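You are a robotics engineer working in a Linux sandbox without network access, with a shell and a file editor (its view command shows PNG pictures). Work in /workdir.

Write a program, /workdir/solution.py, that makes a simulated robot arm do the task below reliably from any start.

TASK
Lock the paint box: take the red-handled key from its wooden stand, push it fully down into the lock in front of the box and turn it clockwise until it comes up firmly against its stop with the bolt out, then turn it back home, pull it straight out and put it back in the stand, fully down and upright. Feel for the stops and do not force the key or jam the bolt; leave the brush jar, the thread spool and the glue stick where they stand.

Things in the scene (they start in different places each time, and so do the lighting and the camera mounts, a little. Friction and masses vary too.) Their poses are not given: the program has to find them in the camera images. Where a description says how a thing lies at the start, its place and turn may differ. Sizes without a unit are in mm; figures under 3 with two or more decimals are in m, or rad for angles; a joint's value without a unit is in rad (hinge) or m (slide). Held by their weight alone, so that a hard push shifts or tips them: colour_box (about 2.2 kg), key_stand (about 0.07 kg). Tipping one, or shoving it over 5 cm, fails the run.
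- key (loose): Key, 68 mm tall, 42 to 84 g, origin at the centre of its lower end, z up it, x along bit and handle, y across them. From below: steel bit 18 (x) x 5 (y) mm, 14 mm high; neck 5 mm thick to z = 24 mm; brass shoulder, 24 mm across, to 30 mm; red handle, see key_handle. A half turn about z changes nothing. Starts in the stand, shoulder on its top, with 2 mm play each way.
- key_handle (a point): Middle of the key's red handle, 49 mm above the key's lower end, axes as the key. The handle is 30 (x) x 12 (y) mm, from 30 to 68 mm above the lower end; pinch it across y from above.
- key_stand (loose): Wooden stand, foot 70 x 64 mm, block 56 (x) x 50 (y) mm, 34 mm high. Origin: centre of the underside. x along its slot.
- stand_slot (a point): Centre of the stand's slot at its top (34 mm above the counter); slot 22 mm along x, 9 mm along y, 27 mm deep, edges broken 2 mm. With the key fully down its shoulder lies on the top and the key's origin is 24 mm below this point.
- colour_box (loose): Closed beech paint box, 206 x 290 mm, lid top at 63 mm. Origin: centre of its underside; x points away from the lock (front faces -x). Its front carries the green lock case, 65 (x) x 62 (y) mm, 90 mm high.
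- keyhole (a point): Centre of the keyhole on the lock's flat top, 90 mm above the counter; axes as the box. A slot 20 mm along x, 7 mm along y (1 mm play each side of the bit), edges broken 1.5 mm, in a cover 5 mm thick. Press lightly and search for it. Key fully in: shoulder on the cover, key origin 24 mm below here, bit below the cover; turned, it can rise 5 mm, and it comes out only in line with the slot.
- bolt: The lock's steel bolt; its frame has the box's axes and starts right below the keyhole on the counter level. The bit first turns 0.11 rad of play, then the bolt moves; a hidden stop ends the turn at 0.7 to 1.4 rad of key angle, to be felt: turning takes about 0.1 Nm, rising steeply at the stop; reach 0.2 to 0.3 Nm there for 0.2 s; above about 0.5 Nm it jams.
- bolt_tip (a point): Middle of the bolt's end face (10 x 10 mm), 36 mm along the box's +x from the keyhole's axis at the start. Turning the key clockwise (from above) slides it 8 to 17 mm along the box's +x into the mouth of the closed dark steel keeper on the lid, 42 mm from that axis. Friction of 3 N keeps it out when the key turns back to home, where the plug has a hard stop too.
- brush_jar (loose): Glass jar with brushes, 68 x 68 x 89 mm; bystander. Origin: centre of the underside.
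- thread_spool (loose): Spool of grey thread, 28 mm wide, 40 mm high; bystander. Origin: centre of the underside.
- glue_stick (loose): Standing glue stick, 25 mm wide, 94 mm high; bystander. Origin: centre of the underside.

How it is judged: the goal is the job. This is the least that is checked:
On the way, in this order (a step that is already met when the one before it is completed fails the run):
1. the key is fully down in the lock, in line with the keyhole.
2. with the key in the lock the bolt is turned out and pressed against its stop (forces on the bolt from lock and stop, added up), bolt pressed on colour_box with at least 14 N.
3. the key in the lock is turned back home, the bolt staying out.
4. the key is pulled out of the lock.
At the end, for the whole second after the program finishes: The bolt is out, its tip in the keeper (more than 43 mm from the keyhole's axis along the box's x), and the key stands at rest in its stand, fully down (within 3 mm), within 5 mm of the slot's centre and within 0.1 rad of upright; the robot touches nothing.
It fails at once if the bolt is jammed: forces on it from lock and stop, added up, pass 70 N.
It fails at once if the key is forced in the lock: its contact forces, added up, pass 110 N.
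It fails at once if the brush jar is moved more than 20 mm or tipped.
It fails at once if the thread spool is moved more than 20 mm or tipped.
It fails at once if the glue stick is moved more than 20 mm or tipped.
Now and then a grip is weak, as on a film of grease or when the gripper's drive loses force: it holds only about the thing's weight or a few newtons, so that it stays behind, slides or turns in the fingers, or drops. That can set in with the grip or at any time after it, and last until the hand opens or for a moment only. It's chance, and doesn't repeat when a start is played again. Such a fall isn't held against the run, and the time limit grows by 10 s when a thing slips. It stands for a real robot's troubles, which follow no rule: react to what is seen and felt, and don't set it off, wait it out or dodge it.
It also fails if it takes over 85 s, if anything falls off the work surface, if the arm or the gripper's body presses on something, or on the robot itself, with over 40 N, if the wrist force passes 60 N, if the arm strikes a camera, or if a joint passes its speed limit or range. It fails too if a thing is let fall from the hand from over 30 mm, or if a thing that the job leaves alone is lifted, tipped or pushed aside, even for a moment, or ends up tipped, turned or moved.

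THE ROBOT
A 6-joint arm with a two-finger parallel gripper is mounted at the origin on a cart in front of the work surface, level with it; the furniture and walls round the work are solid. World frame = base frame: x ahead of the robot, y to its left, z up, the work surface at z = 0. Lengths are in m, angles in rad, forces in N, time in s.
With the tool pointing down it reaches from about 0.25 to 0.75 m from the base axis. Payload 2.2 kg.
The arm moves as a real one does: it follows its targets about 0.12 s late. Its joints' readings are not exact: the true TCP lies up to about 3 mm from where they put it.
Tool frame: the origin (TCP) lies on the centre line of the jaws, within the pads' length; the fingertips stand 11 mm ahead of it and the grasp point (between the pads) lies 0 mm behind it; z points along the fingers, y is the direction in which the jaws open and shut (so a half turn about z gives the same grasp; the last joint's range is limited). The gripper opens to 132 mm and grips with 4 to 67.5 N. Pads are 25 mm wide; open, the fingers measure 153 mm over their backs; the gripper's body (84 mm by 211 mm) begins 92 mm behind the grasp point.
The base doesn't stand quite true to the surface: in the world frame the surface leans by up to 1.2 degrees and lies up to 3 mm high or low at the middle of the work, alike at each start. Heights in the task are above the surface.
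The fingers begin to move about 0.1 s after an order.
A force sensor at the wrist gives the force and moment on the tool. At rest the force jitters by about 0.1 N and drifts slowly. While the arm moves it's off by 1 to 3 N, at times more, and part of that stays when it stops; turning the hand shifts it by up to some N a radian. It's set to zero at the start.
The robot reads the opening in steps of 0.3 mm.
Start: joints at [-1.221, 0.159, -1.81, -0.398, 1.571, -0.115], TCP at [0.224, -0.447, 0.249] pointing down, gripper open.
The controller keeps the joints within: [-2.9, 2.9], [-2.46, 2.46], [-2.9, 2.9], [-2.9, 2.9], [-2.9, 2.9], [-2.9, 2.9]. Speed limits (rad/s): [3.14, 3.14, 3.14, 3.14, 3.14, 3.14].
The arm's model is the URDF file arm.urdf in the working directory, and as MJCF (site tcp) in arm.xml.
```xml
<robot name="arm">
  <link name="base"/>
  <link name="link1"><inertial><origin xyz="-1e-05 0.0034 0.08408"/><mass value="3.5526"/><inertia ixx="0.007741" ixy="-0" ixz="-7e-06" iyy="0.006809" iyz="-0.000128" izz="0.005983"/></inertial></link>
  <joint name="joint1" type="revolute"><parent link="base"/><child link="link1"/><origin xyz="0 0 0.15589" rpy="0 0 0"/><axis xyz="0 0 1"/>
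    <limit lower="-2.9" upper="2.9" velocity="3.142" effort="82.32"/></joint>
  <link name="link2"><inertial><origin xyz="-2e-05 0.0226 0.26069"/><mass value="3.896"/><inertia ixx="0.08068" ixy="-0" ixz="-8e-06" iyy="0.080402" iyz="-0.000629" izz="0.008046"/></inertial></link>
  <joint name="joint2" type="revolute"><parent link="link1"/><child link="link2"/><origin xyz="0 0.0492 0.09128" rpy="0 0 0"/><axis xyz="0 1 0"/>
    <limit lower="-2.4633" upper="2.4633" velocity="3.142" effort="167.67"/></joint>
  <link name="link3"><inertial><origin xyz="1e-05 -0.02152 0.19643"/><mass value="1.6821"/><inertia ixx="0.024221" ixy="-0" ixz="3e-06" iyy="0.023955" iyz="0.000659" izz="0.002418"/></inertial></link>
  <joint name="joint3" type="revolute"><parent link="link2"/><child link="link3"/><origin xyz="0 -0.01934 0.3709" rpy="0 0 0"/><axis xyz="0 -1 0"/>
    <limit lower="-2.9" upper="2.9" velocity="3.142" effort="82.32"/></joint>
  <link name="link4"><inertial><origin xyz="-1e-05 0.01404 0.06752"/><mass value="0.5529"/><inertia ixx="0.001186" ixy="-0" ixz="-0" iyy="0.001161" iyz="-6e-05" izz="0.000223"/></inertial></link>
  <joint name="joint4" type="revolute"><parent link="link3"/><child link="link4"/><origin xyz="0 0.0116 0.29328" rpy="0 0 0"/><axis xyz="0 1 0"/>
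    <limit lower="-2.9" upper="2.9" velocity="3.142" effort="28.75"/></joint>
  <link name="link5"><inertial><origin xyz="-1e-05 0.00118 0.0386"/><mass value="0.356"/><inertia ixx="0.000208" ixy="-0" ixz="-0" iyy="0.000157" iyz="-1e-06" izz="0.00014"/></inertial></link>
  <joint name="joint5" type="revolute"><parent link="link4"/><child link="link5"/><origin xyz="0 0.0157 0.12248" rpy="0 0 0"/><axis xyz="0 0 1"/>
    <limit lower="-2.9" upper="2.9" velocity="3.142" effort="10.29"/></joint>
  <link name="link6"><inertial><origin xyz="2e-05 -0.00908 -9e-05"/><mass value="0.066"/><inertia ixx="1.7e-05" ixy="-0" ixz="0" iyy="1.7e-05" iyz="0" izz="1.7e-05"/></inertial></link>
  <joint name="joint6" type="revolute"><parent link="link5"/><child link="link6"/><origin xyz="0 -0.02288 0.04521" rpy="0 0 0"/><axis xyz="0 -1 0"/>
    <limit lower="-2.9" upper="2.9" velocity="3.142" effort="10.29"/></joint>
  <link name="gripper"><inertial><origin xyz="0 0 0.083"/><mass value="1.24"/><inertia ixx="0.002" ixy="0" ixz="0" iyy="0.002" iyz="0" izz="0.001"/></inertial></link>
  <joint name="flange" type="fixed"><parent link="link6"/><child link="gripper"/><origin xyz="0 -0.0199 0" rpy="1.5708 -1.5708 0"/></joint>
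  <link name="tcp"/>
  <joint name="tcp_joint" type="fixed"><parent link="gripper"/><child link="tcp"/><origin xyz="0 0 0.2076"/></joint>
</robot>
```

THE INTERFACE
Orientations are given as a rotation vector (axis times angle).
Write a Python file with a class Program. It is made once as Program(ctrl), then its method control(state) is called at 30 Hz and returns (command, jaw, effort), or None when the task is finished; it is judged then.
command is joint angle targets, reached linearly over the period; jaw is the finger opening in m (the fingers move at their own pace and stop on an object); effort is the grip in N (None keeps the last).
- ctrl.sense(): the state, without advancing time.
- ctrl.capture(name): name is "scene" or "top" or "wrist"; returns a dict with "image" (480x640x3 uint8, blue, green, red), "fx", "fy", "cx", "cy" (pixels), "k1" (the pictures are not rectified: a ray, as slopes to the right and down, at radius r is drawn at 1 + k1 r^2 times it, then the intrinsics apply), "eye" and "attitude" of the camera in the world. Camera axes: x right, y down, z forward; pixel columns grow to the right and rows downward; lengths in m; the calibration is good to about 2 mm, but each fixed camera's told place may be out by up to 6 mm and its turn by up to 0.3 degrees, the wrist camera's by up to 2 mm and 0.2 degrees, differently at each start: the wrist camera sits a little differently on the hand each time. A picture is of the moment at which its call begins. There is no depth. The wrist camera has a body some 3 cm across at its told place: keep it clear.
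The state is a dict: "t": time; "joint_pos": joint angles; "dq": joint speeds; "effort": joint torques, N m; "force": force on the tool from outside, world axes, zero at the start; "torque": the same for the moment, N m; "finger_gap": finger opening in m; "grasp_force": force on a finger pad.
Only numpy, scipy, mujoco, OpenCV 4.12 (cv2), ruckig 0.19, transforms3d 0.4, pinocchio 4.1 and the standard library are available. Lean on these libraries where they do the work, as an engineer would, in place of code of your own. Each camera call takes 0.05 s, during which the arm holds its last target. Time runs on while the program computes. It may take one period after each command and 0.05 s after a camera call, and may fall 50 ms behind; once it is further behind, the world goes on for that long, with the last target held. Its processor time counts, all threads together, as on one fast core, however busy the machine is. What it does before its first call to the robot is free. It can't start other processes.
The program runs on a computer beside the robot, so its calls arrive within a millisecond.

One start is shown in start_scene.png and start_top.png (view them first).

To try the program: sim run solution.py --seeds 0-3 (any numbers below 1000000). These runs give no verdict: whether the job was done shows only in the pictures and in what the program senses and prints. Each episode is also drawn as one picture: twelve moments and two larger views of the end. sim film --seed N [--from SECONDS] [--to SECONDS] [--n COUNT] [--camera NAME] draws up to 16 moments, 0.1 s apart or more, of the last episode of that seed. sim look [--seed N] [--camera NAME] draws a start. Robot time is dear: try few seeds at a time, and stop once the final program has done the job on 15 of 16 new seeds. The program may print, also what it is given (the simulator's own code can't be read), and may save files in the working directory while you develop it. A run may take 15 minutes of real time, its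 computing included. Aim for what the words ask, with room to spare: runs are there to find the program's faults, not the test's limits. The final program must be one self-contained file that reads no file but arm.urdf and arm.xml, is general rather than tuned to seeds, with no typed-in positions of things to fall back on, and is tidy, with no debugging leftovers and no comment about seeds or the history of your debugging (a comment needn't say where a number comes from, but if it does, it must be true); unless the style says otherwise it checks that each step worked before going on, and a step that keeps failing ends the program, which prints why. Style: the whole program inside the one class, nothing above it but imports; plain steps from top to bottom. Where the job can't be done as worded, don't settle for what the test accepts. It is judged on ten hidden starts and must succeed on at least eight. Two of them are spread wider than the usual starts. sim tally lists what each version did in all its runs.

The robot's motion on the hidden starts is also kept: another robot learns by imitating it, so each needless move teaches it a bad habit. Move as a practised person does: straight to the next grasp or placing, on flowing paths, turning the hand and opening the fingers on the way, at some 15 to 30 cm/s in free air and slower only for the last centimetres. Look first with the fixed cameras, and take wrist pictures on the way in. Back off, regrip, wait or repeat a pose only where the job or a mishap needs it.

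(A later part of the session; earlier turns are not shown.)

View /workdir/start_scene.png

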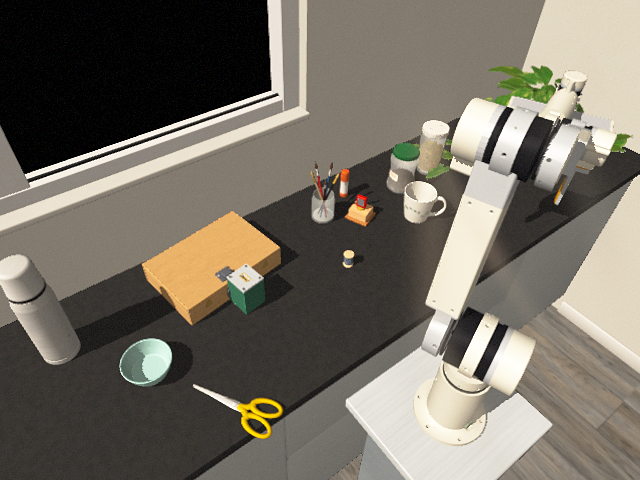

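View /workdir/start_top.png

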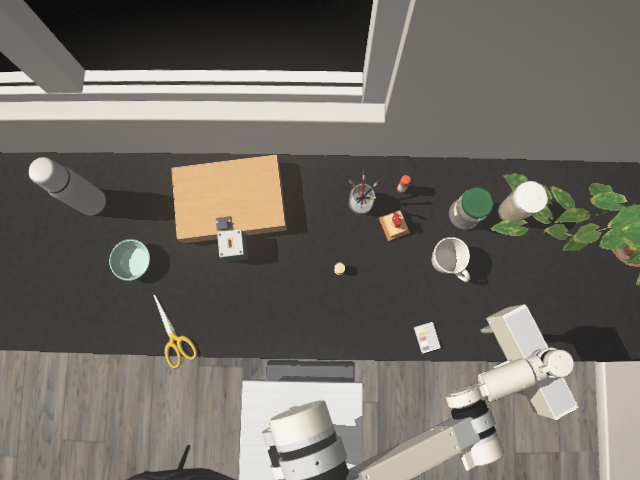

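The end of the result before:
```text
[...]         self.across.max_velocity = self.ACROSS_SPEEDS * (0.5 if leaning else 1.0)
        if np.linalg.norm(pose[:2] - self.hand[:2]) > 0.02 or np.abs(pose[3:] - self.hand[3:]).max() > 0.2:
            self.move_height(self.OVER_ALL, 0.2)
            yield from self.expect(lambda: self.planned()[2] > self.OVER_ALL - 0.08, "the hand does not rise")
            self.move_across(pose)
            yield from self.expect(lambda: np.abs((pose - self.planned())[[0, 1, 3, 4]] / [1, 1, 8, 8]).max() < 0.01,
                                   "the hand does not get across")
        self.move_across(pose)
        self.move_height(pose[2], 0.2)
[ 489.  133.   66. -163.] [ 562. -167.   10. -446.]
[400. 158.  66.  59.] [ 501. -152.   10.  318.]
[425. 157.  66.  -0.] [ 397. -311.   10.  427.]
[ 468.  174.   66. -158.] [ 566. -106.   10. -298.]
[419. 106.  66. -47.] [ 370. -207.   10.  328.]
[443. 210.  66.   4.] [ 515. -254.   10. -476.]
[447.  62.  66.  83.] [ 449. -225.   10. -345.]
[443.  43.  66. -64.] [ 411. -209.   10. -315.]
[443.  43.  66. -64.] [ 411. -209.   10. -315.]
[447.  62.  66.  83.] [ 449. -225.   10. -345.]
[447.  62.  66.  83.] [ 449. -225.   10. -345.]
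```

```bash
cd /workdir && wc -l solution.py && awk 'length>125{print FILENAME": "FNR": "length}' solution.py && sed -n 1,480p solution.py
```

```bash
cd /workdir && sed -n 480,970p solution.py
```

```text
963 solution.py
solution.py: 929: 130
solution.py: 932: 127
import itertools
from collections import deque

import cv2
import mujoco
import numpy as np
from ruckig import ControlInterface, InputParameter, OutputParameter, Ruckig, Synchronization
from scipy.optimize import least_squares
from scipy.spatial.transform import Rotation


class Program:
    """Locks the paint box and puts the key back in its stand; job() lists the steps.

    Steps are generators: each yield is one control period. A pose is
    (x, y, z, yaw, pitch); the hand's is that of the TCP, with pitch 0 pointing down.
    The pose of a seat ("stand" or "lock") is that of a key fully down in it.
    self.held is where the key is in the hand: (x, z, pitch) from the TCP.
    """

    DT = 1 / 30
    TRIES = 4

    # Sizes of things, m.
    SEAT_DEPTH = 0.024
    STAND_TOP = 0.034
    LOCK_TOP = 0.090
    BOX_TOP = 0.063
    BRUSH_TOP = 0.20
    BOX_TO_KEYHOLE = 0.138
    SCREWS = np.array([(x, y, 0.024) for x in (0.026, -0.026) for y in (0.0245, -0.0245)])
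    SCREW_RADIUS = 0.0032
    HANDLE_MIDDLE = 0.049
    HANDLE_ROUNDING = 0.0028
    LYING_HEIGHT = 0.009  # of the handle's middle when the key lies flat
    LYING_PITCH = -1.72

    # The hand: lengths, m; grip, N; angles, rad.
    GRIP_HEIGHT = 0.048  # TCP over the key's lower end
    HOVER = 0.125  # the same, with the fingers well clear of the key
    OVER_ALL = 0.26  # TCP height at which the key clears the brushes
    OPEN = 0.044
    GRIP = 30.0
    LEAN = -0.85  # pitch for taking a lying key so that it can be stood up
    LEVER = 0.25  # from the wrist sensor to the key's bit
    ACROSS_SPEEDS = np.array([0.19, 0.24, 1.2, 0.8])  # x, y, yaw and pitch per second

    # Feeling: forces, N; moments, N m.
    TOUCH = 3.0
    BUMP = 9.0
    STUCK = 7.0
    STOP_MOMENT = 0.26
    HOME_MOMENT = 0.16
    STOP_STIFFNESS = 3.3  # N m/rad, through the pads
    LAG = 0.17  # s from an order until its effect is sensed

    # Spots round a slot at which the key is tried, m.
    SEARCH = 0.001 * np.array([(0, 0), (0, 0), (0, 3), (0, -3), (3, 0), (-3, 0), (3, 3), (3, -3), (-3, -3), (-3, 3)])

    # Seeing: a colour score, misfits in pixels, and the directions in which outlines are measured.
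    COLOURED = 32
    GOOD_FIT = 0.7
    MOVED = 1.5
    SIDES = np.array([(np.cos(k * np.pi / 16), np.sin(k * np.pi / 16)) for k in range(32)])

    def __init__(self, ctrl):
        self.ctrl = ctrl
        self.model = mujoco.MjModel.from_xml_path("arm.xml")
        self.data = mujoco.MjData(self.model)
        self.handle = self.corners((-0.01205, 0.01205), (-0.0031, 0.0031), (0.03295, 0.06505))
        self.handle_sideways = self.handle[:, [1, 0, 2]]
        self.stand_shape = np.vstack([self.corners((-0.035, 0.035), (-0.032, 0.032), (-0.010, -0.004)),
                                      self.corners((-0.028, 0.028), (-0.025, 0.025), (self.SEAT_DEPTH,))])
        self.hand_shape = np.vstack([
            self.corners((-0.013, 0.013), np.linspace(-0.033, 0.033, 4), np.linspace(-0.011, 0.08, 5)),
            self.corners((-0.042, 0, 0.042), np.linspace(-0.106, 0.106, 9), np.linspace(0.092, 0.18, 4))])
        self.seats = {}
        self.twist = 0.0  # from the key's yaw to the hand's: a quarter turn in a sideways grip
        self.slipped = False
        self.loads = deque(maxlen=6)
        self.tare = np.zeros(6)
        self.steps = self.job()

    def control(self, state):
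        self.state = state
        self.hand = self.pose_of(*self.tcp(state["joint_pos"]))
        self.loads.append(np.r_[state["force"], state["torque"]])
        try:
            next(self.steps)
        except StopIteration:
            return None
        except RuntimeError as reason:
            print(f"Stopped at {state['t']:.1f} s: {reason}.")
            return None
        return self.next_joints(), self.jaw, self.GRIP

    # ------------------------------------------------------------------ the job

    def job(self):
        self.start_motion()
        self.calibrate_wrist_camera()
        self.survey()
        yield from self.reach_for_key()
        yield from self.move_key("stand", "lock")
        yield from self.turn_to_stop()
        yield from self.turn_home()
        yield from self.move_key("lock", "stand")
        yield from self.let_go()
        print("The box is locked and the key is back in its stand.")

    def reach_for_key(self):
        """Swing over the key, looking at it on the way in, and grip it."""
        key = self.seats["stand"]
        self.jaw = self.OPEN
        self.move_across(key)
        self.move_height(key[2] + self.HOVER, 0.08)
        yield from self.expect(lambda: self.way_left() < 0.06, "the hand does not reach the stand")
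        key = yield from self.look_at_key(key, height_slack=0.003)
        self.move_across(key)
        yield from self.expect(lambda: self.way_left() < 0.015, "the hand does not reach the stand")
        self.move_height(key[2] + self.GRIP_HEIGHT, 0.15)
        yield from self.expect(lambda: self.hand[2] < key[2] + 0.105, "the hand does not come down")
        key = self.refine_key(key, height_slack=0.004)
        self.seats["stand"] = yield from self.grip_key(key, height_slack=0.004)

    def look_at_key(self, guess, height_slack):
        """Find the upright key, looking again as the hand settles if a picture is unclear."""
        for attempt in range(self.TRIES):
            key = self.find_handle(self.picture(), guess, height_slack + 0.002 * attempt)
            if key is not None:
                return key
            yield
            yield from self.wait_for(self.at_rest, 0.4)
        raise RuntimeError("the key is not standing where it should be")

    def grip_key(self, key, height_slack):
        """Come down on the upright key and close on its handle; returns the key's pose."""
        self.twist = 0.0
        for _ in range(self.TRIES):
            self.move_across(key)
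            self.move_height(key[2] + self.GRIP_HEIGHT, 0.10)
            yield from self.arrive(0.002)
            self.jaw = 0.0
            yield
            key = self.refine_key(key, height_slack)
            if (yield from self.wait_for(self.gripping, 0.8)):
                yield
                self.note_grip(self.picture(), key)
                return key
            yield from self.open_hand()
            key = yield from self.look_at_key(key, 0.0)
        raise RuntimeError("the fingers get no firm grip on the key")

    def regrip(self, name):
        """Let go of the key where it sits and take it afresh."""
        print(f"Taking the key again in the {name}.")
        yield from self.open_hand()
        key = yield from self.look_at_key(np.r_[self.seats[name][:3], self.hand[3], 0], 0.0)
        key = yield from self.grip_key(key, 0.0)
        self.seats[name][:2] = key[:2]

    def move_key(self, source, goal):
        """Take the key from one seat to the other; if it slips as it is drawn, put it back first."""
        for _ in range(2 * self.TRIES):
            if self.slipped or not self.gripping():
                yield from self.regrip(source)
            if (yield from self.pull_out(source)):
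                source = goal
                seated = (yield from self.carry(goal)) and (yield from self.push_in(goal))
            else:
                stayed = self.key_in_hand()[2] < self.seats[source][2] + 0.003
                seated = self.holding() and (stayed or (yield from self.push_in(source)))
            if not seated:
                source = yield from self.retrieve(source)
            if source == goal:
                return
        raise RuntimeError(f"the key keeps slipping on its way to the {goal}")

    def pull_out(self, source):
        """Line the key up with the slot and draw it straight out; true if it came along, firmly held."""
        seat = self.seats[source]
        self.move_across(self.hand_for(seat))
        yield from self.wait_for(lambda: abs(self.hand[3] - seat[3]) < 0.04, 1.5)
        start, free = self.planned()[2], min(self.load()[2], self.tare[2])
        while self.key_in_hand()[2] < seat[2] + self.SEAT_DEPTH + 0.002 and not self.slipped:
            self.climb(np.interp(self.planned()[2] - start, [0.004, 0.011], [0.025, 0.10]))
            yield
            stuck = max(self.loads[-1][2], self.loads[-2][2]) < free - self.STUCK
            if stuck:
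                self.halt_height(self.hand[2])
            self.slipped = stuck or not self.gripping()
        if not self.slipped:
            self.check_grip(self.picture())
        if self.slipped:
            yield from self.brake()
            self.check_grip(self.picture())
        return not self.slipped

    def carry(self, goal):
        """Swing the key over a seat, looking at both on the way in; false if it is lost."""
        height = self.OVER_ALL if self.jar_in_the_way(goal) else self.LOCK_TOP + 0.035 + self.GRIP_HEIGHT
        self.move_height(height, 0.2)
        yield from self.expect(lambda: self.planned()[2] > height - 0.08, "the hand does not rise")
        self.move_across(self.hand_for(self.seats[goal]))
        for distance in (0.06, 0.0015):
            yield from self.expect(lambda: self.way_left() < distance or not self.holding(),
                                   f"the hand does not reach the {goal}")
            if not self.holding():
                return False
            seen = self.aim(goal)
            over_mouth = self.hand_for(self.seats[goal])[2] + self.SEAT_DEPTH + 0.010
            self.move_height(over_mouth, np.clip((height - over_mouth) / 0.5, 0.03, 0.13))
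            yield
        if not seen:
            yield from self.wait_for(lambda: np.linalg.norm((self.target() - self.hand)[:2]) < 0.002, 1.0)
            self.aim(goal)
        return True

    def aim(self, goal):
        """Look at a seat and at the key in the hand and line the two up; true if the seat was seen well."""
        view = self.picture()
        find = self.find_lock if goal == "lock" else self.find_stand
        seat = None if self.twist else find(view, self.seats[goal])  # a leaning hand's view is too flat
        if seat is not None:
            self.seats[goal] = seat
        self.check_grip(view)
        self.move_across(self.hand_for(self.seats[goal]))
        return seat is not None

    def push_in(self, goal):
        """Lower the key until its shoulder is felt on the seat; false if it is lost.

        A key that lands beside the slot is lifted a little and tried at the next spot.
        """
        for spot in self.SEARCH:
            seat = self.seats[goal].copy()
            seat[:3] = self.placed(np.r_[spot, 0], seat)
            yield from self.lower_into(seat)
            if not self.holding():
                return False
            self.check_grip(self.picture())
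            height = self.key_in_hand()[2]
            if height < seat[2] + 0.005:
                self.seats[goal][:3] = *seat[:2], seat[2] if self.slipped else height
                return True
            self.move_height(max(self.hand_for(seat)[2] + self.SEAT_DEPTH, self.hand[2]) + 0.006, 0.06)
            yield from self.expect(lambda: self.hand[2] > self.target()[2] - 0.002, "the key is stuck")
            self.aim(goal)
        raise RuntimeError(f"the key does not go into the {goal}")

    def lower_into(self, seat):
        """One guarded descent, slow at the slot's mouth and again at the bottom.

        A key that catches on the way is pressed lightly and follows the slot's edges.
        """
        tare, patience, lowest, stalled = self.load(), 1.5, np.inf, 0.0
        while self.holding() and stalled < 0.8:
            seated, key = self.hand_for(seat), self.key_in_hand()
            to_go, height = self.planned()[2] - seated[2], key[2] - seat[2]
            speed = np.interp(to_go, [0.003, 0.008, 0.017, 0.021, 0.028, 0.07], [0.008, 0.045, 0.045, 0.016, 0.016, 0.15])
            push = self.loads[-1][2] - tare[2]
            if height > self.SEAT_DEPTH + 0.003:
                if push > self.BUMP:
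                    break
                tare = self.tare = self.load()
                lined_up = np.linalg.norm(key[:2] - seat[:2]) < 0.0012 and np.abs(key[3:] - seat[3:]).max() < 0.04
                if to_go < self.SEAT_DEPTH + 0.006 and not lined_up and patience > 0:
                    speed, patience = 0.0, patience - self.DT
            elif to_go < -0.004 or (push > self.TOUCH and height < 0.004):
                break
            elif push > self.TOUCH:
                self.halt_height(self.hand[2] - 0.001)
                self.give_way(seat, beyond=0.7, rate=0.002)
                speed, stalled = 0.0, stalled + self.DT
            else:
                self.give_way(seat)
            if height < lowest - 0.0005:
                lowest, stalled = height, 0.0
            self.move_across(seated)
            self.climb(-speed)
            yield
        self.halt_height(self.hand[2] + 0.0004)
        yield

    def give_way(self, seat, beyond=TOUCH, rate=0.0005):
        """Shift a seat's place (m/s per N) towards where it pushes the key; the wrist moment tells that best."""
        moment = (self.loads[-1] - self.tare)[3:5]
        push = np.array([-moment[1], moment[0]]) / self.LEVER
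        if not self.twist:
            seat[:2] += (push - np.clip(push, -beyond, beyond)) * rate * self.DT

    def turn_to_stop(self):
        """Turn clockwise and hold the bolt firmly against its stop."""
        angle = yield from self.turn_until_felt(1, self.STOP_MOMENT, hold=0.4, free_until=0.6, limit=1.65)
        if angle < 0.6:
            raise RuntimeError(f"the key binds after only {angle:.2f} rad")
        print(f"The bolt is against its stop at {angle:.2f} rad.")

    def turn_home(self):
        """Turn back until the plug's home stop is felt."""
        angle = yield from self.turn_until_felt(-1, self.HOME_MOMENT, hold=0.06, free_until=0.0, limit=-0.4)
        if angle > 0.05:
            raise RuntimeError(f"the key binds {angle:.2f} rad short of home")

    def turn_until_felt(self, way, moment, hold, free_until, limit):
        """Turn the key (way 1 is clockwise) until a moment has been held; returns its angle.

        Past the free stretch, or when the key goes stiff, the target leads the hand
        only by as much as would wind a stop up to that moment.
        """
        seat, speed, held_for, regrips = self.seats["lock"], 0.0, 0.0, 0
        deadline = self.state["t"] + 25
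        while held_for < hold:
            if self.slipped or not self.gripping():
                regrips += 1
                if regrips > self.TRIES:
                    raise RuntimeError("the key keeps slipping while it is turned")
                yield from self.regrip("lock")
                speed = held_for = 0.0
            angle = seat[3] - self.hand[3]
            if way * (angle - limit) > 0 or self.state["t"] > deadline:
                raise RuntimeError(f"no stop was felt by {angle:.2f} rad")
            load = self.loads[-1] - self.tare
            felt = way * load[5]
            held_for = held_for + self.DT if felt > 0.86 * moment else 0.0
            wanted = (moment - felt) / self.STOP_STIFFNESS / self.LAG
            if felt < 0.75 * moment:
                wanted = max(wanted, min(0.8, 3 * way * (free_until - angle) + 0.2))
            speed = min(wanted, speed + 4 * self.DT)
            self.give_way(seat)
            hand = self.hand_for(seat - [0, 0, 0, angle + way * speed * self.LAG, 0])
            self.halt_across(hand)
            ease = 0.0004 * self.DT * max(load[2] - self.TOUCH, 0)
            self.halt_height(np.clip(self.planned()[2] + ease, hand[2], hand[2] + 0.0012))
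            yield
        return angle

    def let_go(self):
        """Release the key, rise clear and check that it stands in the stand."""
        seat = self.seats["stand"]
        yield from self.open_hand()
        self.move_height(seat[2] + self.HOVER, 0.2)
        yield from self.arrive(0.003)
        key = yield from self.look_at_key(seat, height_slack=0.008)
        if np.linalg.norm(key[:2] - seat[:2]) > 0.008 or key[2] > seat[2] + 0.005:
            raise RuntimeError("the key is not seated in its stand")

    def jar_in_the_way(self, goal):
        start = self.hand[:2]
        path = self.seats[goal][:2] - start
        shares = [((jar - start) @ path / (path @ path + 1e-9), jar) for jar in self.jars]
        return any(0 < share < 1 and np.linalg.norm(start + share * path - jar) < 0.085 for share, jar in shares)

    # ------------------------------------------------------- if the key is lost

    def retrieve(self, last_seat):
        """Get a lost key into a seat again, with the open hand over it; returns that seat's name."""
        print("The key has left the fingers.")
        self.move_across(self.planned() + 0.2 * np.insert(self.across.current_velocity, 2, 0))
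        self.move_height(self.planned()[2], 0.2)
        yield from self.open_hand()
        if np.linalg.norm(self.hand[:2] - self.seats[last_seat][:2]) < 0.01 and self.seated_in(self.picture(), last_seat):
            return last_seat
        places = deque([self.target(), self.seats["stand"], self.seats["lock"]])
        for _ in range(3 * self.TRIES):
            if not places:
                break
            x, y, _, yaw, _ = places.popleft()
            yield from self.travel(np.array([x, y, self.OVER_ALL, yaw, 0]))
            view = self.picture()
            for name, seat in self.seats.items():
                if self.seated_in(view, name):
                    yield from self.travel(seat + [0, 0, self.HOVER, 0, 0])
                    return name
            key = self.find_lying_key(view)
            if key is None:
                continue
            over_key = np.r_[self.hand_on_lying(key, 0.0)[:3], yaw, 0]
            if np.linalg.norm(over_key[:2] - self.hand[:2]) > 0.02:  # off centre, a finger may hide its bit
                places.appendleft(over_key)
                continue
            if self.has_room(self.hand_on_lying(key, self.LEAN)):
                yield from self.stand_up(key)
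            else:
                yield from self.shift_to_room(key)
            places.appendleft(self.seats["stand"] if self.hand[4] > 0.3 else self.hand)
        raise RuntimeError("the dropped key cannot be found lying flat or be stood up")

    def seated_in(self, view, name):
        key = self.find_handle(view, self.seats[name], 0.003)
        return key is not None and np.linalg.norm(key[:2] - self.seats[name][:2]) < 0.012

    def stand_up(self, key):
        """Take the lying key with the hand leaning one way and put it in the stand leaning the other."""
        if not (yield from self.grip_lying(key, self.hand_on_lying(key, self.LEAN))):
            return
        seat = self.seats["stand"]
        room = {}
        for twist in (np.pi / 2, -np.pi / 2):
            self.twist = twist
            room[twist] = self.has_room(self.hand_for(seat) + [0, 0, 0.005, 0, 0])
        self.twist = max(room, key=room.get)
        yield from self.travel(self.hand_for(seat) + [0, 0, self.SEAT_DEPTH + 0.03, 0, 0])
        if self.holding():
            self.aim("stand")
            yield from self.push_in("stand")
        yield from self.open_hand()

    def shift_to_room(self, key):
        """Lay the key down at the nearest place where the leaning hand has room to take it."""
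        hand = self.hand_on_lying(key, 0.0)
        offsets = sorted(itertools.product(np.arange(-0.24, 0.25, 0.03), repeat=2), key=np.linalg.norm)
        for offset, yaw in itertools.product(offsets, (1.6, -1.6, 1.2, -1.2, 2.0, -2.0)):
            middle = hand[:2] + offset
            place = self.lying_pose(np.r_[middle, self.counter_height(middle) + self.LYING_HEIGHT, yaw])
            down, leaning = self.hand_on_lying(place, 0.0), self.hand_on_lying(place, self.LEAN)
            nearby = [leaning + [x, y, 0, 0, 0] for x in (-0.008, 0.008) for y in (-0.008, 0.008)]
            if all(map(self.is_clear, [*nearby, down, np.r_[place[:2], down[2:]]])) and self.has_room(leaning):
                break
        else:
            raise RuntimeError("there is no room to stand the dropped key up")
        if abs(hand[3]) > 2.0:
            hand[3] -= np.pi * np.sign(hand[3])
            down[3] -= np.pi * np.sign(down[3])
        if (yield from self.grip_lying(key, hand)):
            yield from self.travel(down + [0, 0, 0.03, 0, 0])
            yield from self.touch_down(down[2] - 0.004)
            yield from self.open_hand()

    def grip_lying(self, key, hand):
        """Close on the lying handle across its width and lift it; true if it comes along."""
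        yield from self.travel(hand + [0, 0, 0.03, 0, 0])
        for _ in range(self.TRIES):
            yield from self.touch_down(hand[2])
            if self.hand[2] > hand[2] + 0.008:
                raise RuntimeError("the fingers cannot get down to the dropped key")
            closer, error = self.fit_lying(self.picture(), key, 0.004)
            self.twist, self.jaw = np.pi / 2, 0.0
            if (yield from self.wait_for(self.gripping, 0.8)):
                yield
                self.note_grip(self.picture(), closer if error < self.GOOD_FIT else key)
                self.move_height(hand[2] + 0.02, 0.06)
                yield from self.wait_for(lambda: not self.gripping() or self.hand[2] > hand[2] + 0.015, 2.0)
                if self.gripping():
                    return True
                yield from self.brake()
            yield from self.open_hand()
        return False

    def touch_down(self, z):
        """Sink to a height, or until something is felt."""
        tare = self.load()
        while self.planned()[2] > z and self.loads[-1][2] - tare[2] < self.TOUCH + 1:
            self.climb(-np.interp(self.planned()[2] - z, [0.005, 0.02], [0.012, 0.05]))
            yield
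        self.halt_height(z if self.planned()[2] <= z else self.hand[2] + 0.001)
        yield from self.wait_for(self.at_rest, 2 * self.LAG)

    def travel(self, pose):
        """Go to a pose, over everything on the counter unless it is close by."""
        leaning = max(abs(pose[4]), abs(self.hand[4])) > 0.3
        self.across.max_velocity = self.ACROSS_SPEEDS * (0.5 if leaning else 1.0)
        if np.linalg.norm(pose[:2] - self.hand[:2]) > 0.02 or np.abs(pose[3:] - self.hand[3:]).max() > 0.2:
            self.move_height(self.OVER_ALL, 0.2)
            yield from self.expect(lambda: self.planned()[2] > self.OVER_ALL - 0.08, "the hand does not rise")
            self.move_across(pose)
            yield from self.expect(lambda: np.abs((pose - self.planned())[[0, 1, 3, 4]] / [1, 1, 8, 8]).max() < 0.01,
                                   "the hand does not get across")
        self.move_across(pose)
        self.move_height(pose[2], 0.2)
        yield from self.arrive(0.003)
        self.across.max_velocity = self.ACROSS_SPEEDS

    def hand_on_lying(self, key, pitch):
        """The hand's pose on a lying key's handle, fingertips just clear of what it lies on."""
        middle = self.placed(np.array([0, 0, self.HANDLE_MIDDLE]), key)
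        fingertips = 0.011 * np.cos(pitch) + 0.0125 * abs(np.sin(pitch))
        return np.r_[middle[:2], middle[2] - self.LYING_HEIGHT + fingertips + 0.003, key[3], pitch]

    def has_room(self, hand):
```

```text
    def has_room(self, hand):
        """Whether the arm can take up a pose with the hand and the wrist clear of everything."""
        if not self.is_clear(hand):
            return False
        joints = self.joints
        for pose in np.linspace(self.planned(), hand, 12):
            joints = self.solve(pose, joints)
            if np.abs(joints).max() > 2.75 or np.sin(joints[4]) < 0.4:
                return False
        wrist = self.data.body("link4").xpos
        return wrist[2] > 0.13 and np.linalg.norm(wrist[:2]) > 0.2

    def is_clear(self, hand):
        """Whether fingers, gripper body and camera stay above the things on the counter."""
        points = self.placed(np.vstack([self.hand_shape, self.mount_eye + self.corners(*[(-0.015, 0.015)] * 3)]), hand)
        pixels = self.project(self.top_view, np.insert(points[:, :2], 2, 0.05, axis=1))
        u, v = np.clip(pixels, 0, [639, 479]).astype(int).T
        return bool((points[:, 2] > self.heights[v, u] + 0.005).all())

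    def counter_height(self, place):
        """Height of the leaning counter, judged from the two seats."""
        stand, lock = self.seats["stand"], self.seats["lock"]
        levels = stand[2] - self.STAND_TOP, lock[2] - self.LOCK_TOP
        return np.interp(place[1], (stand[1], lock[1]), levels) + self.SEAT_DEPTH

    # --------------------------------------------------------- hand and waiting

    def holding(self):
        return self.state["finger_gap"] > 0.008 and self.jaw == 0

    def gripping(self):
        width = 0.030 if self.twist else 0.012
        return abs(self.state["finger_gap"] - width) < 0.0015 and self.state["grasp_force"] > 0.6 * self.GRIP

    def open_hand(self):
        self.jaw = self.OPEN
        yield from self.expect(lambda: self.state["finger_gap"] > 0.9 * self.OPEN, "the fingers do not open")

    def load(self):
        return np.mean(self.loads, axis=0)

    def wait_for(self, condition, seconds):
        deadline = self.state["t"] + seconds
        while not condition():
            if self.state["t"] > deadline:
                return False
            yield
        return True

    def expect(self, condition, complaint):
        if not (yield from self.wait_for(condition, 8.0)):
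            raise RuntimeError(complaint)

    # ------------------------------------------------------------------- motion

    def start_motion(self):
        """Two online trajectories, one across the counter and one in height, blend into arcs."""
        self.joints = self.state["joint_pos"].copy()
        self.jaw = self.state["finger_gap"]
        self.heading, self.wound_up = np.zeros(6), np.zeros(6)
        self.across, self.height = InputParameter(4), InputParameter(1)
        self.across.synchronization = Synchronization.Phase
        self.across.max_velocity = self.ACROSS_SPEEDS
        self.across.max_acceleration = [0.6, 0.6, 5.0, 2.5]
        self.across.max_jerk = [4.0, 4.0, 60.0, 15.0]
        self.height.max_acceleration, self.height.max_jerk = [0.7], [8.0]
        self.halt_across(self.hand)
        self.halt_height(self.hand[2])
        self.planners = [(Ruckig(4, self.DT), self.across, OutputParameter(4)),
                         (Ruckig(1, self.DT), self.height, OutputParameter(1))]

    def move_across(self, pose):
        self.across.target_position = pose[[0, 1, 3, 4]]

    def move_height(self, z, speed):
        self.height.control_interface = ControlInterface.Position
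        self.height.target_position, self.height.target_velocity, self.height.max_velocity = [z], [0.0], [speed]

    def climb(self, speed):
        self.height.control_interface = ControlInterface.Velocity
        self.height.target_velocity = [speed]

    def halt_across(self, pose):
        self.move_across(pose)
        self.across.current_position = self.across.target_position
        self.across.current_velocity = self.across.current_acceleration = [0.0] * 4

    def halt_height(self, z):
        self.move_height(z, 0.1)
        self.height.current_position = [z]
        self.height.current_velocity = self.height.current_acceleration = [0.0]

    def planned(self):
        return np.insert(self.across.current_position, 2, self.height.current_position)

    def target(self):
        return np.insert(self.across.target_position, 2, self.height.target_position)

    def way_left(self):
        return np.linalg.norm((self.target() - self.planned())[:2])

    def at_rest(self):
        return np.abs(self.state["dq"]).max() < 0.02

    def brake(self):
        self.climb(0.0)
        yield
        yield from self.wait_for(lambda: abs(self.planned()[2] - self.hand[2]) < 0.002 and self.at_rest(), 1.0)
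        self.halt_height(self.planned()[2])

    def arrive(self, tolerance):
        """Wait until the hand is at its target; if it stays short for a second, twice the tolerance will do."""
        def within(limit):
            error = self.target() - self.hand
            return np.linalg.norm(error[:3]) < limit and np.abs(error[3:]).max() < 10 * limit

        yield from self.expect(lambda: within(2 * tolerance), "the arm does not reach its target")
        yield from self.wait_for(lambda: within(tolerance), 1.0)

    def next_joints(self):
        for planner, now, after in self.planners:
            planner.update(now, after)
            after.pass_to_input(now)
        before, self.joints = self.joints, self.solve(self.planned(), self.joints)
        # A joint that reverses sticks until its servo has wound up against friction:
        # a short lead in the new direction keeps the hand on its line.
        self.heading = np.clip(self.heading + (self.joints - before) / 0.0003, -1, 1)
        lead = self.heading - self.wound_up
        self.wound_up += lead * self.DT / 0.2
        return self.joints + lead * [0.0, 0.0055, 0.004, 0.0045, 0.0, 0.004]

    def tcp(self, joints):
        self.data.qpos[:] = joints
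        mujoco.mj_kinematics(self.model, self.data)
        return self.data.site_xpos[0].copy(), self.data.site_xmat[0].reshape(3, 3) * [1, -1, -1]

    def solve(self, pose, joints):
        jacobian = np.zeros((6, 6))
        for _ in range(3):
            position, axes = self.tcp(joints)
            mujoco.mj_comPos(self.model, self.data)
            mujoco.mj_jacSite(self.model, self.data, jacobian[:3], jacobian[3:], 0)
            error = np.r_[pose[:3] - position, Rotation.from_matrix(self.rotation(pose) @ axes.T).as_rotvec()]
            joints = joints + np.linalg.solve(jacobian, error)
        return joints

    # ----------------------------------------------------------------- geometry

    @staticmethod
    def corners(xs, ys, zs):
        return np.array(list(itertools.product(xs, ys, zs)), dtype=float)

    @staticmethod
    def rotation(pose):
        (cy, cp), (sy, sp) = np.cos(pose[3:]), np.sin(pose[3:])
        return np.array([[cy * cp, -sy, cy * sp], [sy * cp, cy, sy * sp], [-sp, 0, cp]])

    @staticmethod
    def pose_of(position, axes):
        return np.r_[position, np.arctan2(-axes[0, 1], axes[1, 1]), np.arctan2(-axes[2, 0], axes[2, 2])]

    def placed(self, points, pose):
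        return points @ self.rotation(pose).T + pose[:3]

    def key_in_hand(self):
        x, z, pitch = self.held
        return np.r_[self.placed(np.array([x, 0, z]), self.hand), self.hand[3:] + [-self.twist, pitch]]

    def hand_for(self, key):
        """The hand's pose that gives the held key this pose."""
        x, z, pitch = self.held
        hand = key + [0, 0, 0, self.twist, -pitch]
        return np.r_[self.placed(np.array([-x, 0, -z]), hand), hand[3:]]

    def lying_pose(self, middle):
        """Pose of a key lying flat, from its handle's middle and the yaw towards its bit."""
        pose = np.r_[middle, self.LYING_PITCH]
        return np.r_[self.placed(np.array([0, 0, -self.HANDLE_MIDDLE]), pose), pose[3:]]

    # ------------------------------------------------------------------ cameras

    def picture(self, camera="wrist"):
        view = self.ctrl.capture(camera)
        view["axes"] = Rotation.from_rotvec(view["attitude"]).as_matrix()
        view["gap"] = self.state["finger_gap"]
        if camera == "wrist":
            view["eye"] = view["eye"] + view["axes"] @ self.eye_error
        return view

    def from_hand(self, view):
        """A wrist picture with its camera placed in the hand's frame."""
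        return dict(view, eye=self.mount_eye, axes=self.mount_axes)

    @staticmethod
    def project(view, points):
        local = (points - view["eye"]) @ view["axes"]
        x, y = local[..., 0] / local[..., 2], local[..., 1] / local[..., 2]
        stretch = 1 + view["k1"] * (x * x + y * y)
        return np.stack([x * stretch * view["fx"] + view["cx"], y * stretch * view["fy"] + view["cy"]], axis=-1)

    @staticmethod
    def slopes(view, pixels):
        matrix = np.array([[view["fx"], 0, view["cx"]], [0, view["fy"], view["cy"]], [0, 0, 1]])
        pixels = np.asarray(pixels, dtype=float).reshape(-1, 1, 2)
        return cv2.undistortPoints(pixels, matrix, np.array([view["k1"], 0, 0, 0]))[:, 0]

    def on_level(self, view, pixels, z):
        rays = np.insert(self.slopes(view, pixels), 2, 1, axis=1) @ view["axes"].T
        return view["eye"] + rays * (z - view["eye"][2]) / rays[:, 2:]

    def clear_of_fingers(self, view, pixels):
        """Which pixels of a wrist picture the fingers cannot hide."""
        clear = np.ones(len(pixels), dtype=bool)
        inner = view["gap"] / 2 - 0.002
        for side in (-1, 1):
            finger = np.vstack([self.corners((-0.016, 0.016), (side * inner, side * (inner + 0.014)), (-0.013,)),
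                                self.corners((-0.016, 0.016), (side * inner, side * (inner + 0.027)), (0.08,))])
            hull = cv2.convexHull(self.project(self.from_hand(view), finger).astype(np.float32))
            clear &= [cv2.pointPolygonTest(hull, tuple(pixel), False) < 0 for pixel in pixels]
        return clear

    @staticmethod
    def redness(b, g, r):
        """Near zero for wood, brass, grey and glare; well over COLOURED for the handle."""
        return r - 2 * g + b

    @staticmethod
    def pad_colour(b, g, r):
        return 100 * ((r > 1.6 * b) & (g > 1.25 * b) & (g > 0.55 * r)).astype(np.float32)

    def patches(self, view, mask, z):
        """Each patch of a mask as a rectangle on a level: centre, length, width, yaw of its length."""
        found = []
        for edge in cv2.findContours(mask.astype(np.uint8), cv2.RETR_EXTERNAL, cv2.CHAIN_APPROX_SIMPLE)[0]:
            centre, (length, width), degrees = cv2.minAreaRect(self.on_level(view, edge, z)[:, :2].astype(np.float32))
            yaw = np.radians(degrees) + (np.pi / 2 if width > length else 0)
            found.append((np.array(centre), max(length, width), min(length, width), yaw))
        return found

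    def outline(self, view, points, colour, margin):
        """How far the largest patch of a colour near these points reaches along each of SIDES, or None."""
        pixels = self.project(view, points)
        low = np.clip(pixels.min(0) - margin, 0, [640, 480]).astype(int)
        high = np.clip(pixels.max(0) + margin, 0, [640, 480]).astype(int)
        if (high - low).min() < 5:
            return None
        crop = cv2.resize(view["image"][low[1]:high[1], low[0]:high[0]], None, fx=3, fy=3)
        score = colour(*cv2.split(crop.astype(np.float32)))
        mask = cv2.morphologyEx((score > self.COLOURED).astype(np.uint8), cv2.MORPH_OPEN, np.ones((3, 3)))
        count, labels, stats, _ = cv2.connectedComponentsWithStats(mask)
        if count < 2 or stats[1:, cv2.CC_STAT_AREA].max() < 500:
            return None
        patch = labels == 1 + stats[1:, cv2.CC_STAT_AREA].argmax()
        patch &= score > 0.45 * cv2.dilate(score, np.ones((9, 9)))
        edges, _ = cv2.findContours(patch.astype(np.uint8), cv2.RETR_EXTERNAL, cv2.CHAIN_APPROX_SIMPLE)
        edge = (np.vstack(edges)[:, 0] - 1) / 3 + low
        return (self.slopes(view, edge) @ self.SIDES.T).max(0) * view["fx"] + 1 / 6

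    def silhouette(self, view, points, rounding=HANDLE_ROUNDING):
        """The same measure, in pixels, for the rounded hull of these points."""
        local = (points - view["eye"]) @ view["axes"]
        return ((local[:, :2] @ self.SIDES.T + rounding) / local[:, 2:]).max(0) * view["fx"]

    @staticmethod
    def fit(misfit, guess, slack):
        """Robust least squares within guess +- slack; returns the values and the typical misfit."""
        result = least_squares(lambda share: misfit(guess + share * slack), np.zeros(len(guess)), bounds=(-1, 1),
                               loss="soft_l1", f_scale=0.4, ftol=1e-4, max_nfev=25)
        return guess + result.x * slack, np.median(np.abs(result.fun))

    def fit_pose(self, misfit, guess, height_slack):
        """Fit a pose's position and yaw, keeping its pitch."""
        return self.fit(misfit, guess, [0.03, 0.03, height_slack, 0.6, 0.0])

    # --------------------------------------------------------------- perception

    def calibrate_wrist_camera(self):
        """Find where the wrist camera really sits from the finger pads in its picture."""
        self.eye_error = np.zeros(3)
        view = self.picture()
        position, axes = self.tcp(self.state["joint_pos"])
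        self.mount_eye, self.mount_axes = axes.T @ (view["eye"] - position), axes.T @ view["axes"]
        view, half = self.from_hand(view), view["gap"] / 2
        pads = [self.corners((-0.01135, 0.01135), (side * half, side * (half + 0.003)), (-0.0107, 0.0486))
                for side in (-1, 1)]
        seen = [self.outline(view, pad, self.pad_colour, 15) for pad in pads]
        if any(reach is None for reach in seen):
            return
        eye, error = self.fit(lambda eye: np.concatenate(
            [self.silhouette(dict(view, eye=eye), pad, 0.0) - reach for pad, reach in zip(pads, seen)]),
            self.mount_eye, 0.004)
        if error < self.GOOD_FIT:
            self.eye_error, self.mount_eye = self.mount_axes.T @ (eye - self.mount_eye), eye

    def survey(self):
        """Find the lock, the key and what stands about, roughly, in the top camera's picture."""
        view = self.picture("top")
        b, g, r = cv2.split(view["image"].astype(np.float32))
        wood = (r > 1.3 * b) & (r > 110) & (g > 0.6 * r)

        boards = cv2.morphologyEx(wood.astype(np.uint8), cv2.MORPH_OPEN, np.ones((15, 15)))
        lids = [lid for lid in self.patches(view, boards, self.BOX_TOP)
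                if abs(lid[1] - 0.290) < 0.04 and abs(lid[2] - 0.206) < 0.04]
        if not lids:
            raise RuntimeError("the paint box is not in view")
        centre, _, _, yaw = lids[0]
        yaw = yaw % np.pi - np.pi / 2
        keyhole = centre - self.BOX_TO_KEYHOLE * np.array([np.cos(yaw), np.sin(yaw)])
        self.seats["lock"] = np.r_[keyhole, self.LOCK_TOP - self.SEAT_DEPTH, yaw, 0]

        z = self.STAND_TOP - self.SEAT_DEPTH
        red = (self.redness(b, g, r) > 1.5 * self.COLOURED) & (cv2.blur(wood.astype(np.float32), (25, 25)) > 0.15)
        handles = self.patches(view, red, z + 0.06)
        if not handles:
            raise RuntimeError("the key is not in view")
        centre, _, _, yaw = min(handles, key=lambda patch: abs(patch[1] - 0.030) + 2 * abs(patch[2] - 0.013))
        self.seats["stand"] = np.r_[centre, z, (yaw + np.pi / 2) % np.pi - np.pi / 2, 0]

        grey = np.minimum(r, b)
        u, v = self.project(view, np.linspace(self.seats["stand"][:3], self.seats["lock"][:3], 40)).astype(int).T
        counter = np.median(grey[v, u])
        pale = cv2.morphologyEx(((grey > 1.3 * counter) & ~wood).astype(np.uint8), cv2.MORPH_CLOSE, np.ones((9, 9)))
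        broad = cv2.morphologyEx(pale, cv2.MORPH_OPEN, cv2.getStructuringElement(cv2.MORPH_ELLIPSE, (17, 17)))
        self.jars = [centre for centre, length, _, _ in self.patches(view, broad, 0.045)
                     if length < 0.13 and np.linalg.norm(centre - keyhole) > 0.05]

        self.top_view = view
        self.heights = self.height_map(view, wood, np.maximum(r, g) > 1.45 * counter)

    def height_map(self, view, wood, occupied):
        """How high things stand at most, for each pixel of the top picture, with a margin round them."""
        wood = wood.astype(np.uint8)
        heights = np.where(occupied, 0.095, -1.0).astype(np.float32)
        heights[occupied & (cv2.dilate(wood, np.ones((11, 11))) > 0)] = 0.040
        heights[cv2.morphologyEx(wood, cv2.MORPH_OPEN, np.ones((35, 35))) > 0] = self.BOX_TOP
        blocks = [(self.corners((x - 0.04, x + 0.04), (y - 0.04, y + 0.04), (0.05,)), self.BRUSH_TOP) for x, y in self.jars]
        lock = self.placed(self.corners((-0.033, 0.033), (-0.031, 0.031), (0,)), self.seats["lock"])
        for points, top in [(lock, self.LOCK_TOP), *blocks]:
            cv2.fillConvexPoly(heights, cv2.convexHull(self.project(view, points).astype(np.int32)), top)
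        return cv2.dilate(heights, cv2.getStructuringElement(cv2.MORPH_ELLIPSE, (11, 11)))

    def find_handle(self, view, guess, height_slack):
        """The upright key's pose from the outline of its red handle, or None."""
        seen = self.outline(view, self.placed(self.handle, guess), self.redness, 35)
        if seen is None:
            return None
        shown = np.ones(len(seen), dtype=bool)
        for _ in range(2):
            key, error = self.fit_pose(lambda pose: (self.silhouette(view, self.placed(self.handle, pose)) - seen)[shown],
                                       guess, height_slack)
            pixels = self.project(view, self.placed(self.handle, key))
            shown = self.clear_of_fingers(view, pixels[(pixels @ self.SIDES.T).argmax(0)] + 6 * self.SIDES)
            if shown.all() or shown.sum() < 12:
                break
        return key if error < self.GOOD_FIT else None

    def refine_key(self, guess, height_slack):
        key = self.find_handle(self.picture(), guess, height_slack)
        return guess if key is None else key

    def find_stand(self, view, guess):
        """The stand's seat from the edges of its outline against the counter, or None."""
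        blue, _, red = cv2.split(view["image"].astype(np.float32))
        woodiness = np.minimum(red, 200) + red - blue
        seat = guess
        for reach in (14, 4):
            corners = self.project(view, self.placed(self.stand_shape, seat)).astype(np.float32)
            starts = self.stand_shape[cv2.convexHull(corners, returnPoints=False)[:, 0]]
            sides = np.roll(starts, -1, axis=0) - starts
            counts = (np.linalg.norm(sides, axis=1) / 0.004).astype(int)
            points = np.vstack([np.linspace(a, a + side, n + 2)[1:-1] for a, side, n in zip(starts, sides, counts)])
            pixels = self.project(view, self.placed(points, seat))
            along = self.project(view, self.placed(points + 0.01 * np.repeat(sides, counts, axis=0), seat)) - pixels
            outward = along[:, ::-1] * [1, -1] / np.linalg.norm(along, axis=1, keepdims=True)
            steps = np.arange(-reach - 1, reach + 1.1, 0.25)
            lines = (pixels[:, None] + steps[:, None] * outward[:, None]).astype(np.float32)
            profile = cv2.remap(woodiness, lines, None, cv2.INTER_LINEAR, borderMode=cv2.BORDER_REPLICATE)
            drop = profile[:, :-8] - profile[:, 8:]
            edges = pixels + steps[4 + drop.argmax(1), None] * outward
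            good = (drop.max(1) > 40) & self.clear_of_fingers(view, edges)
            if good.sum() < 25:
                return None
            seat, error = self.fit_pose(
                lambda pose: ((self.project(view, self.placed(points, pose)) - edges) * outward).sum(1)[good], seat, 0.0)
        return seat if error < 2 * self.GOOD_FIT else None

    def find_lock(self, view, guess):
        """The lock's seat from its cover's screws, dark discs in a flattened picture, or None."""
        step, half, reach = 0.0005, 106, 42
        grid = np.arange(-half, half + 1) * step
        level = np.stack(np.broadcast_arrays(grid[None], grid[:, None], self.SCREWS[0, 2]), axis=-1)
        pixels = self.project(view, self.placed(level.reshape(-1, 3), guess)).reshape(len(grid), -1, 2).astype(np.float32)
        grey = cv2.cvtColor(view["image"], cv2.COLOR_BGR2GRAY).astype(np.float32)
        flat = np.log(cv2.remap(grey, pixels, None, cv2.INTER_LINEAR) + 10)
        gx, gy = cv2.Sobel(flat, -1, 1, 0), cv2.Sobel(flat, -1, 0, 1)
        strength = np.hypot(gx, gy) + 0.4
        y, x = np.mgrid[-10:11, -10:11]
        radius = np.hypot(x, y) + 1e-9
        ring = np.exp(-0.5 * ((radius * step - self.SCREW_RADIUS) / 0.0004) ** 2)
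        ring /= ring.sum() * radius
        score = cv2.filter2D(gx / strength, -1, ring * x) + cv2.filter2D(gy / strength, -1, ring * y)
        spots = np.round(self.SCREWS[:, :2] / step).astype(int) + half
        near = cv2.dilate(score, np.ones((5, 5)))
        total = sum(near[v - reach:v + reach + 1, u - reach:u + reach + 1] for u, v in spots)
        screws, seen = [], []
        for screw, (u, v) in zip(self.SCREWS, spots + cv2.minMaxLoc(total)[3] - reach):
            _, peak, _, (du, dv) = cv2.minMaxLoc(score[v - 5:v + 6, u - 5:u + 6])
            around = np.s_[v + dv - 7:v + dv - 2, u + du - 7:u + du - 2]
            if peak > 0.45:
                weight = np.maximum(score[around] - 0.6 * peak, 0)
                screws.append(screw)
                seen.append(np.tensordot(weight, pixels[around], 2) / weight.sum())
        if len(seen) < 2:
            return None
        seat, error = self.fit_pose(lambda pose: (self.project(view, self.placed(np.array(screws), pose)) - seen).ravel(),
                                    guess, 0.006 if len(seen) > 2 else 0.002)
        return seat if error < self.GOOD_FIT else None

    def find_lying_key(self, view):
        """The pose of the key lying flat on the counter or the lid, or None."""
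        image, fits = view["image"].astype(np.float32), []
        red = self.redness(*cv2.split(image)) > self.COLOURED
        for level in (0.0, self.BOX_TOP):
            for centre, length, width, yaw in self.patches(view, red, level + self.LYING_HEIGHT):
                if abs(length - 0.040) < 0.009 and abs(width - 0.032) < 0.009:
                    z = self.counter_height(centre) + level + self.LYING_HEIGHT
                    for turn in np.arange(4) * np.pi / 2:
                        key, error = self.fit_lying(view, self.lying_pose(np.r_[centre, z, yaw + turn]), 0.002)
                        fits.append((error + 20 / (10 + self.stem_contrast(view, image, key)), error, key))
        fits = [fit for fit in fits if fit[1] < 3 * self.GOOD_FIT]
        if not fits:
            return None
        key = min(fits, key=lambda fit: fit[0])[2]
        key[3] = (key[3] + np.pi) % (2 * np.pi) - np.pi
        return key

    def fit_lying(self, view, guess, height_slack):
        seen = self.outline(view, self.placed(self.handle_sideways, guess), self.redness, 20)
        if seen is None:
            return guess, np.inf

        def misfit(pose):
            return self.silhouette(view, self.placed(self.handle_sideways, pose)) - seen

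        key, _ = self.fit_pose(misfit, guess, height_slack)
        return key, np.abs(misfit(key)).mean()

    def stem_contrast(self, view, image, key):
        """How much a lying key's shoulder and bit stand out from the ground beside them."""
        stem = np.vstack([self.corners((0.011,), (-0.003, 0, 0.003), (0.027,)), self.corners((0,), (-0.005, 0, 0.005), (0.007,))])
        ground = self.corners((-0.010,), (-0.022, 0.022), (0.0, 0.01, 0.02))
        pixels = self.project(view, self.placed(np.vstack([stem, ground]), key))
        colours = cv2.remap(image, pixels[None].astype(np.float32), None, cv2.INTER_LINEAR, borderMode=cv2.BORDER_REPLICATE)[0]
        colours = 255 * colours / (colours.sum(1, keepdims=True) + 60)
        contrast = np.abs(colours - np.median(colours[len(stem):], axis=0)).sum(1) * self.clear_of_fingers(view, pixels)
        return contrast[:len(stem)].mean()

    def held_misfit(self, view, held, seen):
        """Misfit of the gripped handle's outline, along the sides that no finger hides."""
        shape = self.placed(self.handle_sideways if self.twist else self.handle, np.array([held[0], 0, held[1], 0, held[2]]))
        return (self.silhouette(self.from_hand(view), shape) - seen)[self.SIDES[:, 0] < 0.1]

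    def held_outline(self, view):
        between_fingers = self.corners((-0.03, 0.03), (-view["gap"] / 2, view["gap"] / 2), (-0.05, 0.03))
        return self.outline(self.from_hand(view), between_fingers, self.redness, 8)

    def note_grip(self, view, key):
        """Remember how the key sits in the hand and how that looks."""
        x, _, z = self.rotation(self.hand).T @ (key[:3] - self.hand[:3])
        self.held, self.slipped = np.array([x, z, key[4] - self.hand[4]]), False
        seen = self.held_outline(view)
        if seen is None:
            raise RuntimeError("what the fingers hold is not the key's handle")
        self.held_bias = self.held_misfit(view, self.held, seen)

    def check_grip(self, view):
        """See whether the key has moved in the fingers, and if so where it is now."""
        seen = self.held_outline(view)
        if seen is None or not self.holding():
            self.slipped = True
        elif np.abs(self.held_misfit(view, self.held, seen) - self.held_bias).max() > self.MOVED:
            self.slipped = True
            self.held, _ = self.fit(lambda held: np.r_[self.held_misfit(view, held, seen) - self.held_bias,
                                                       3 * (held[2] - self.held[2])], self.held, [0.07, 0.04, 1.0])
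```

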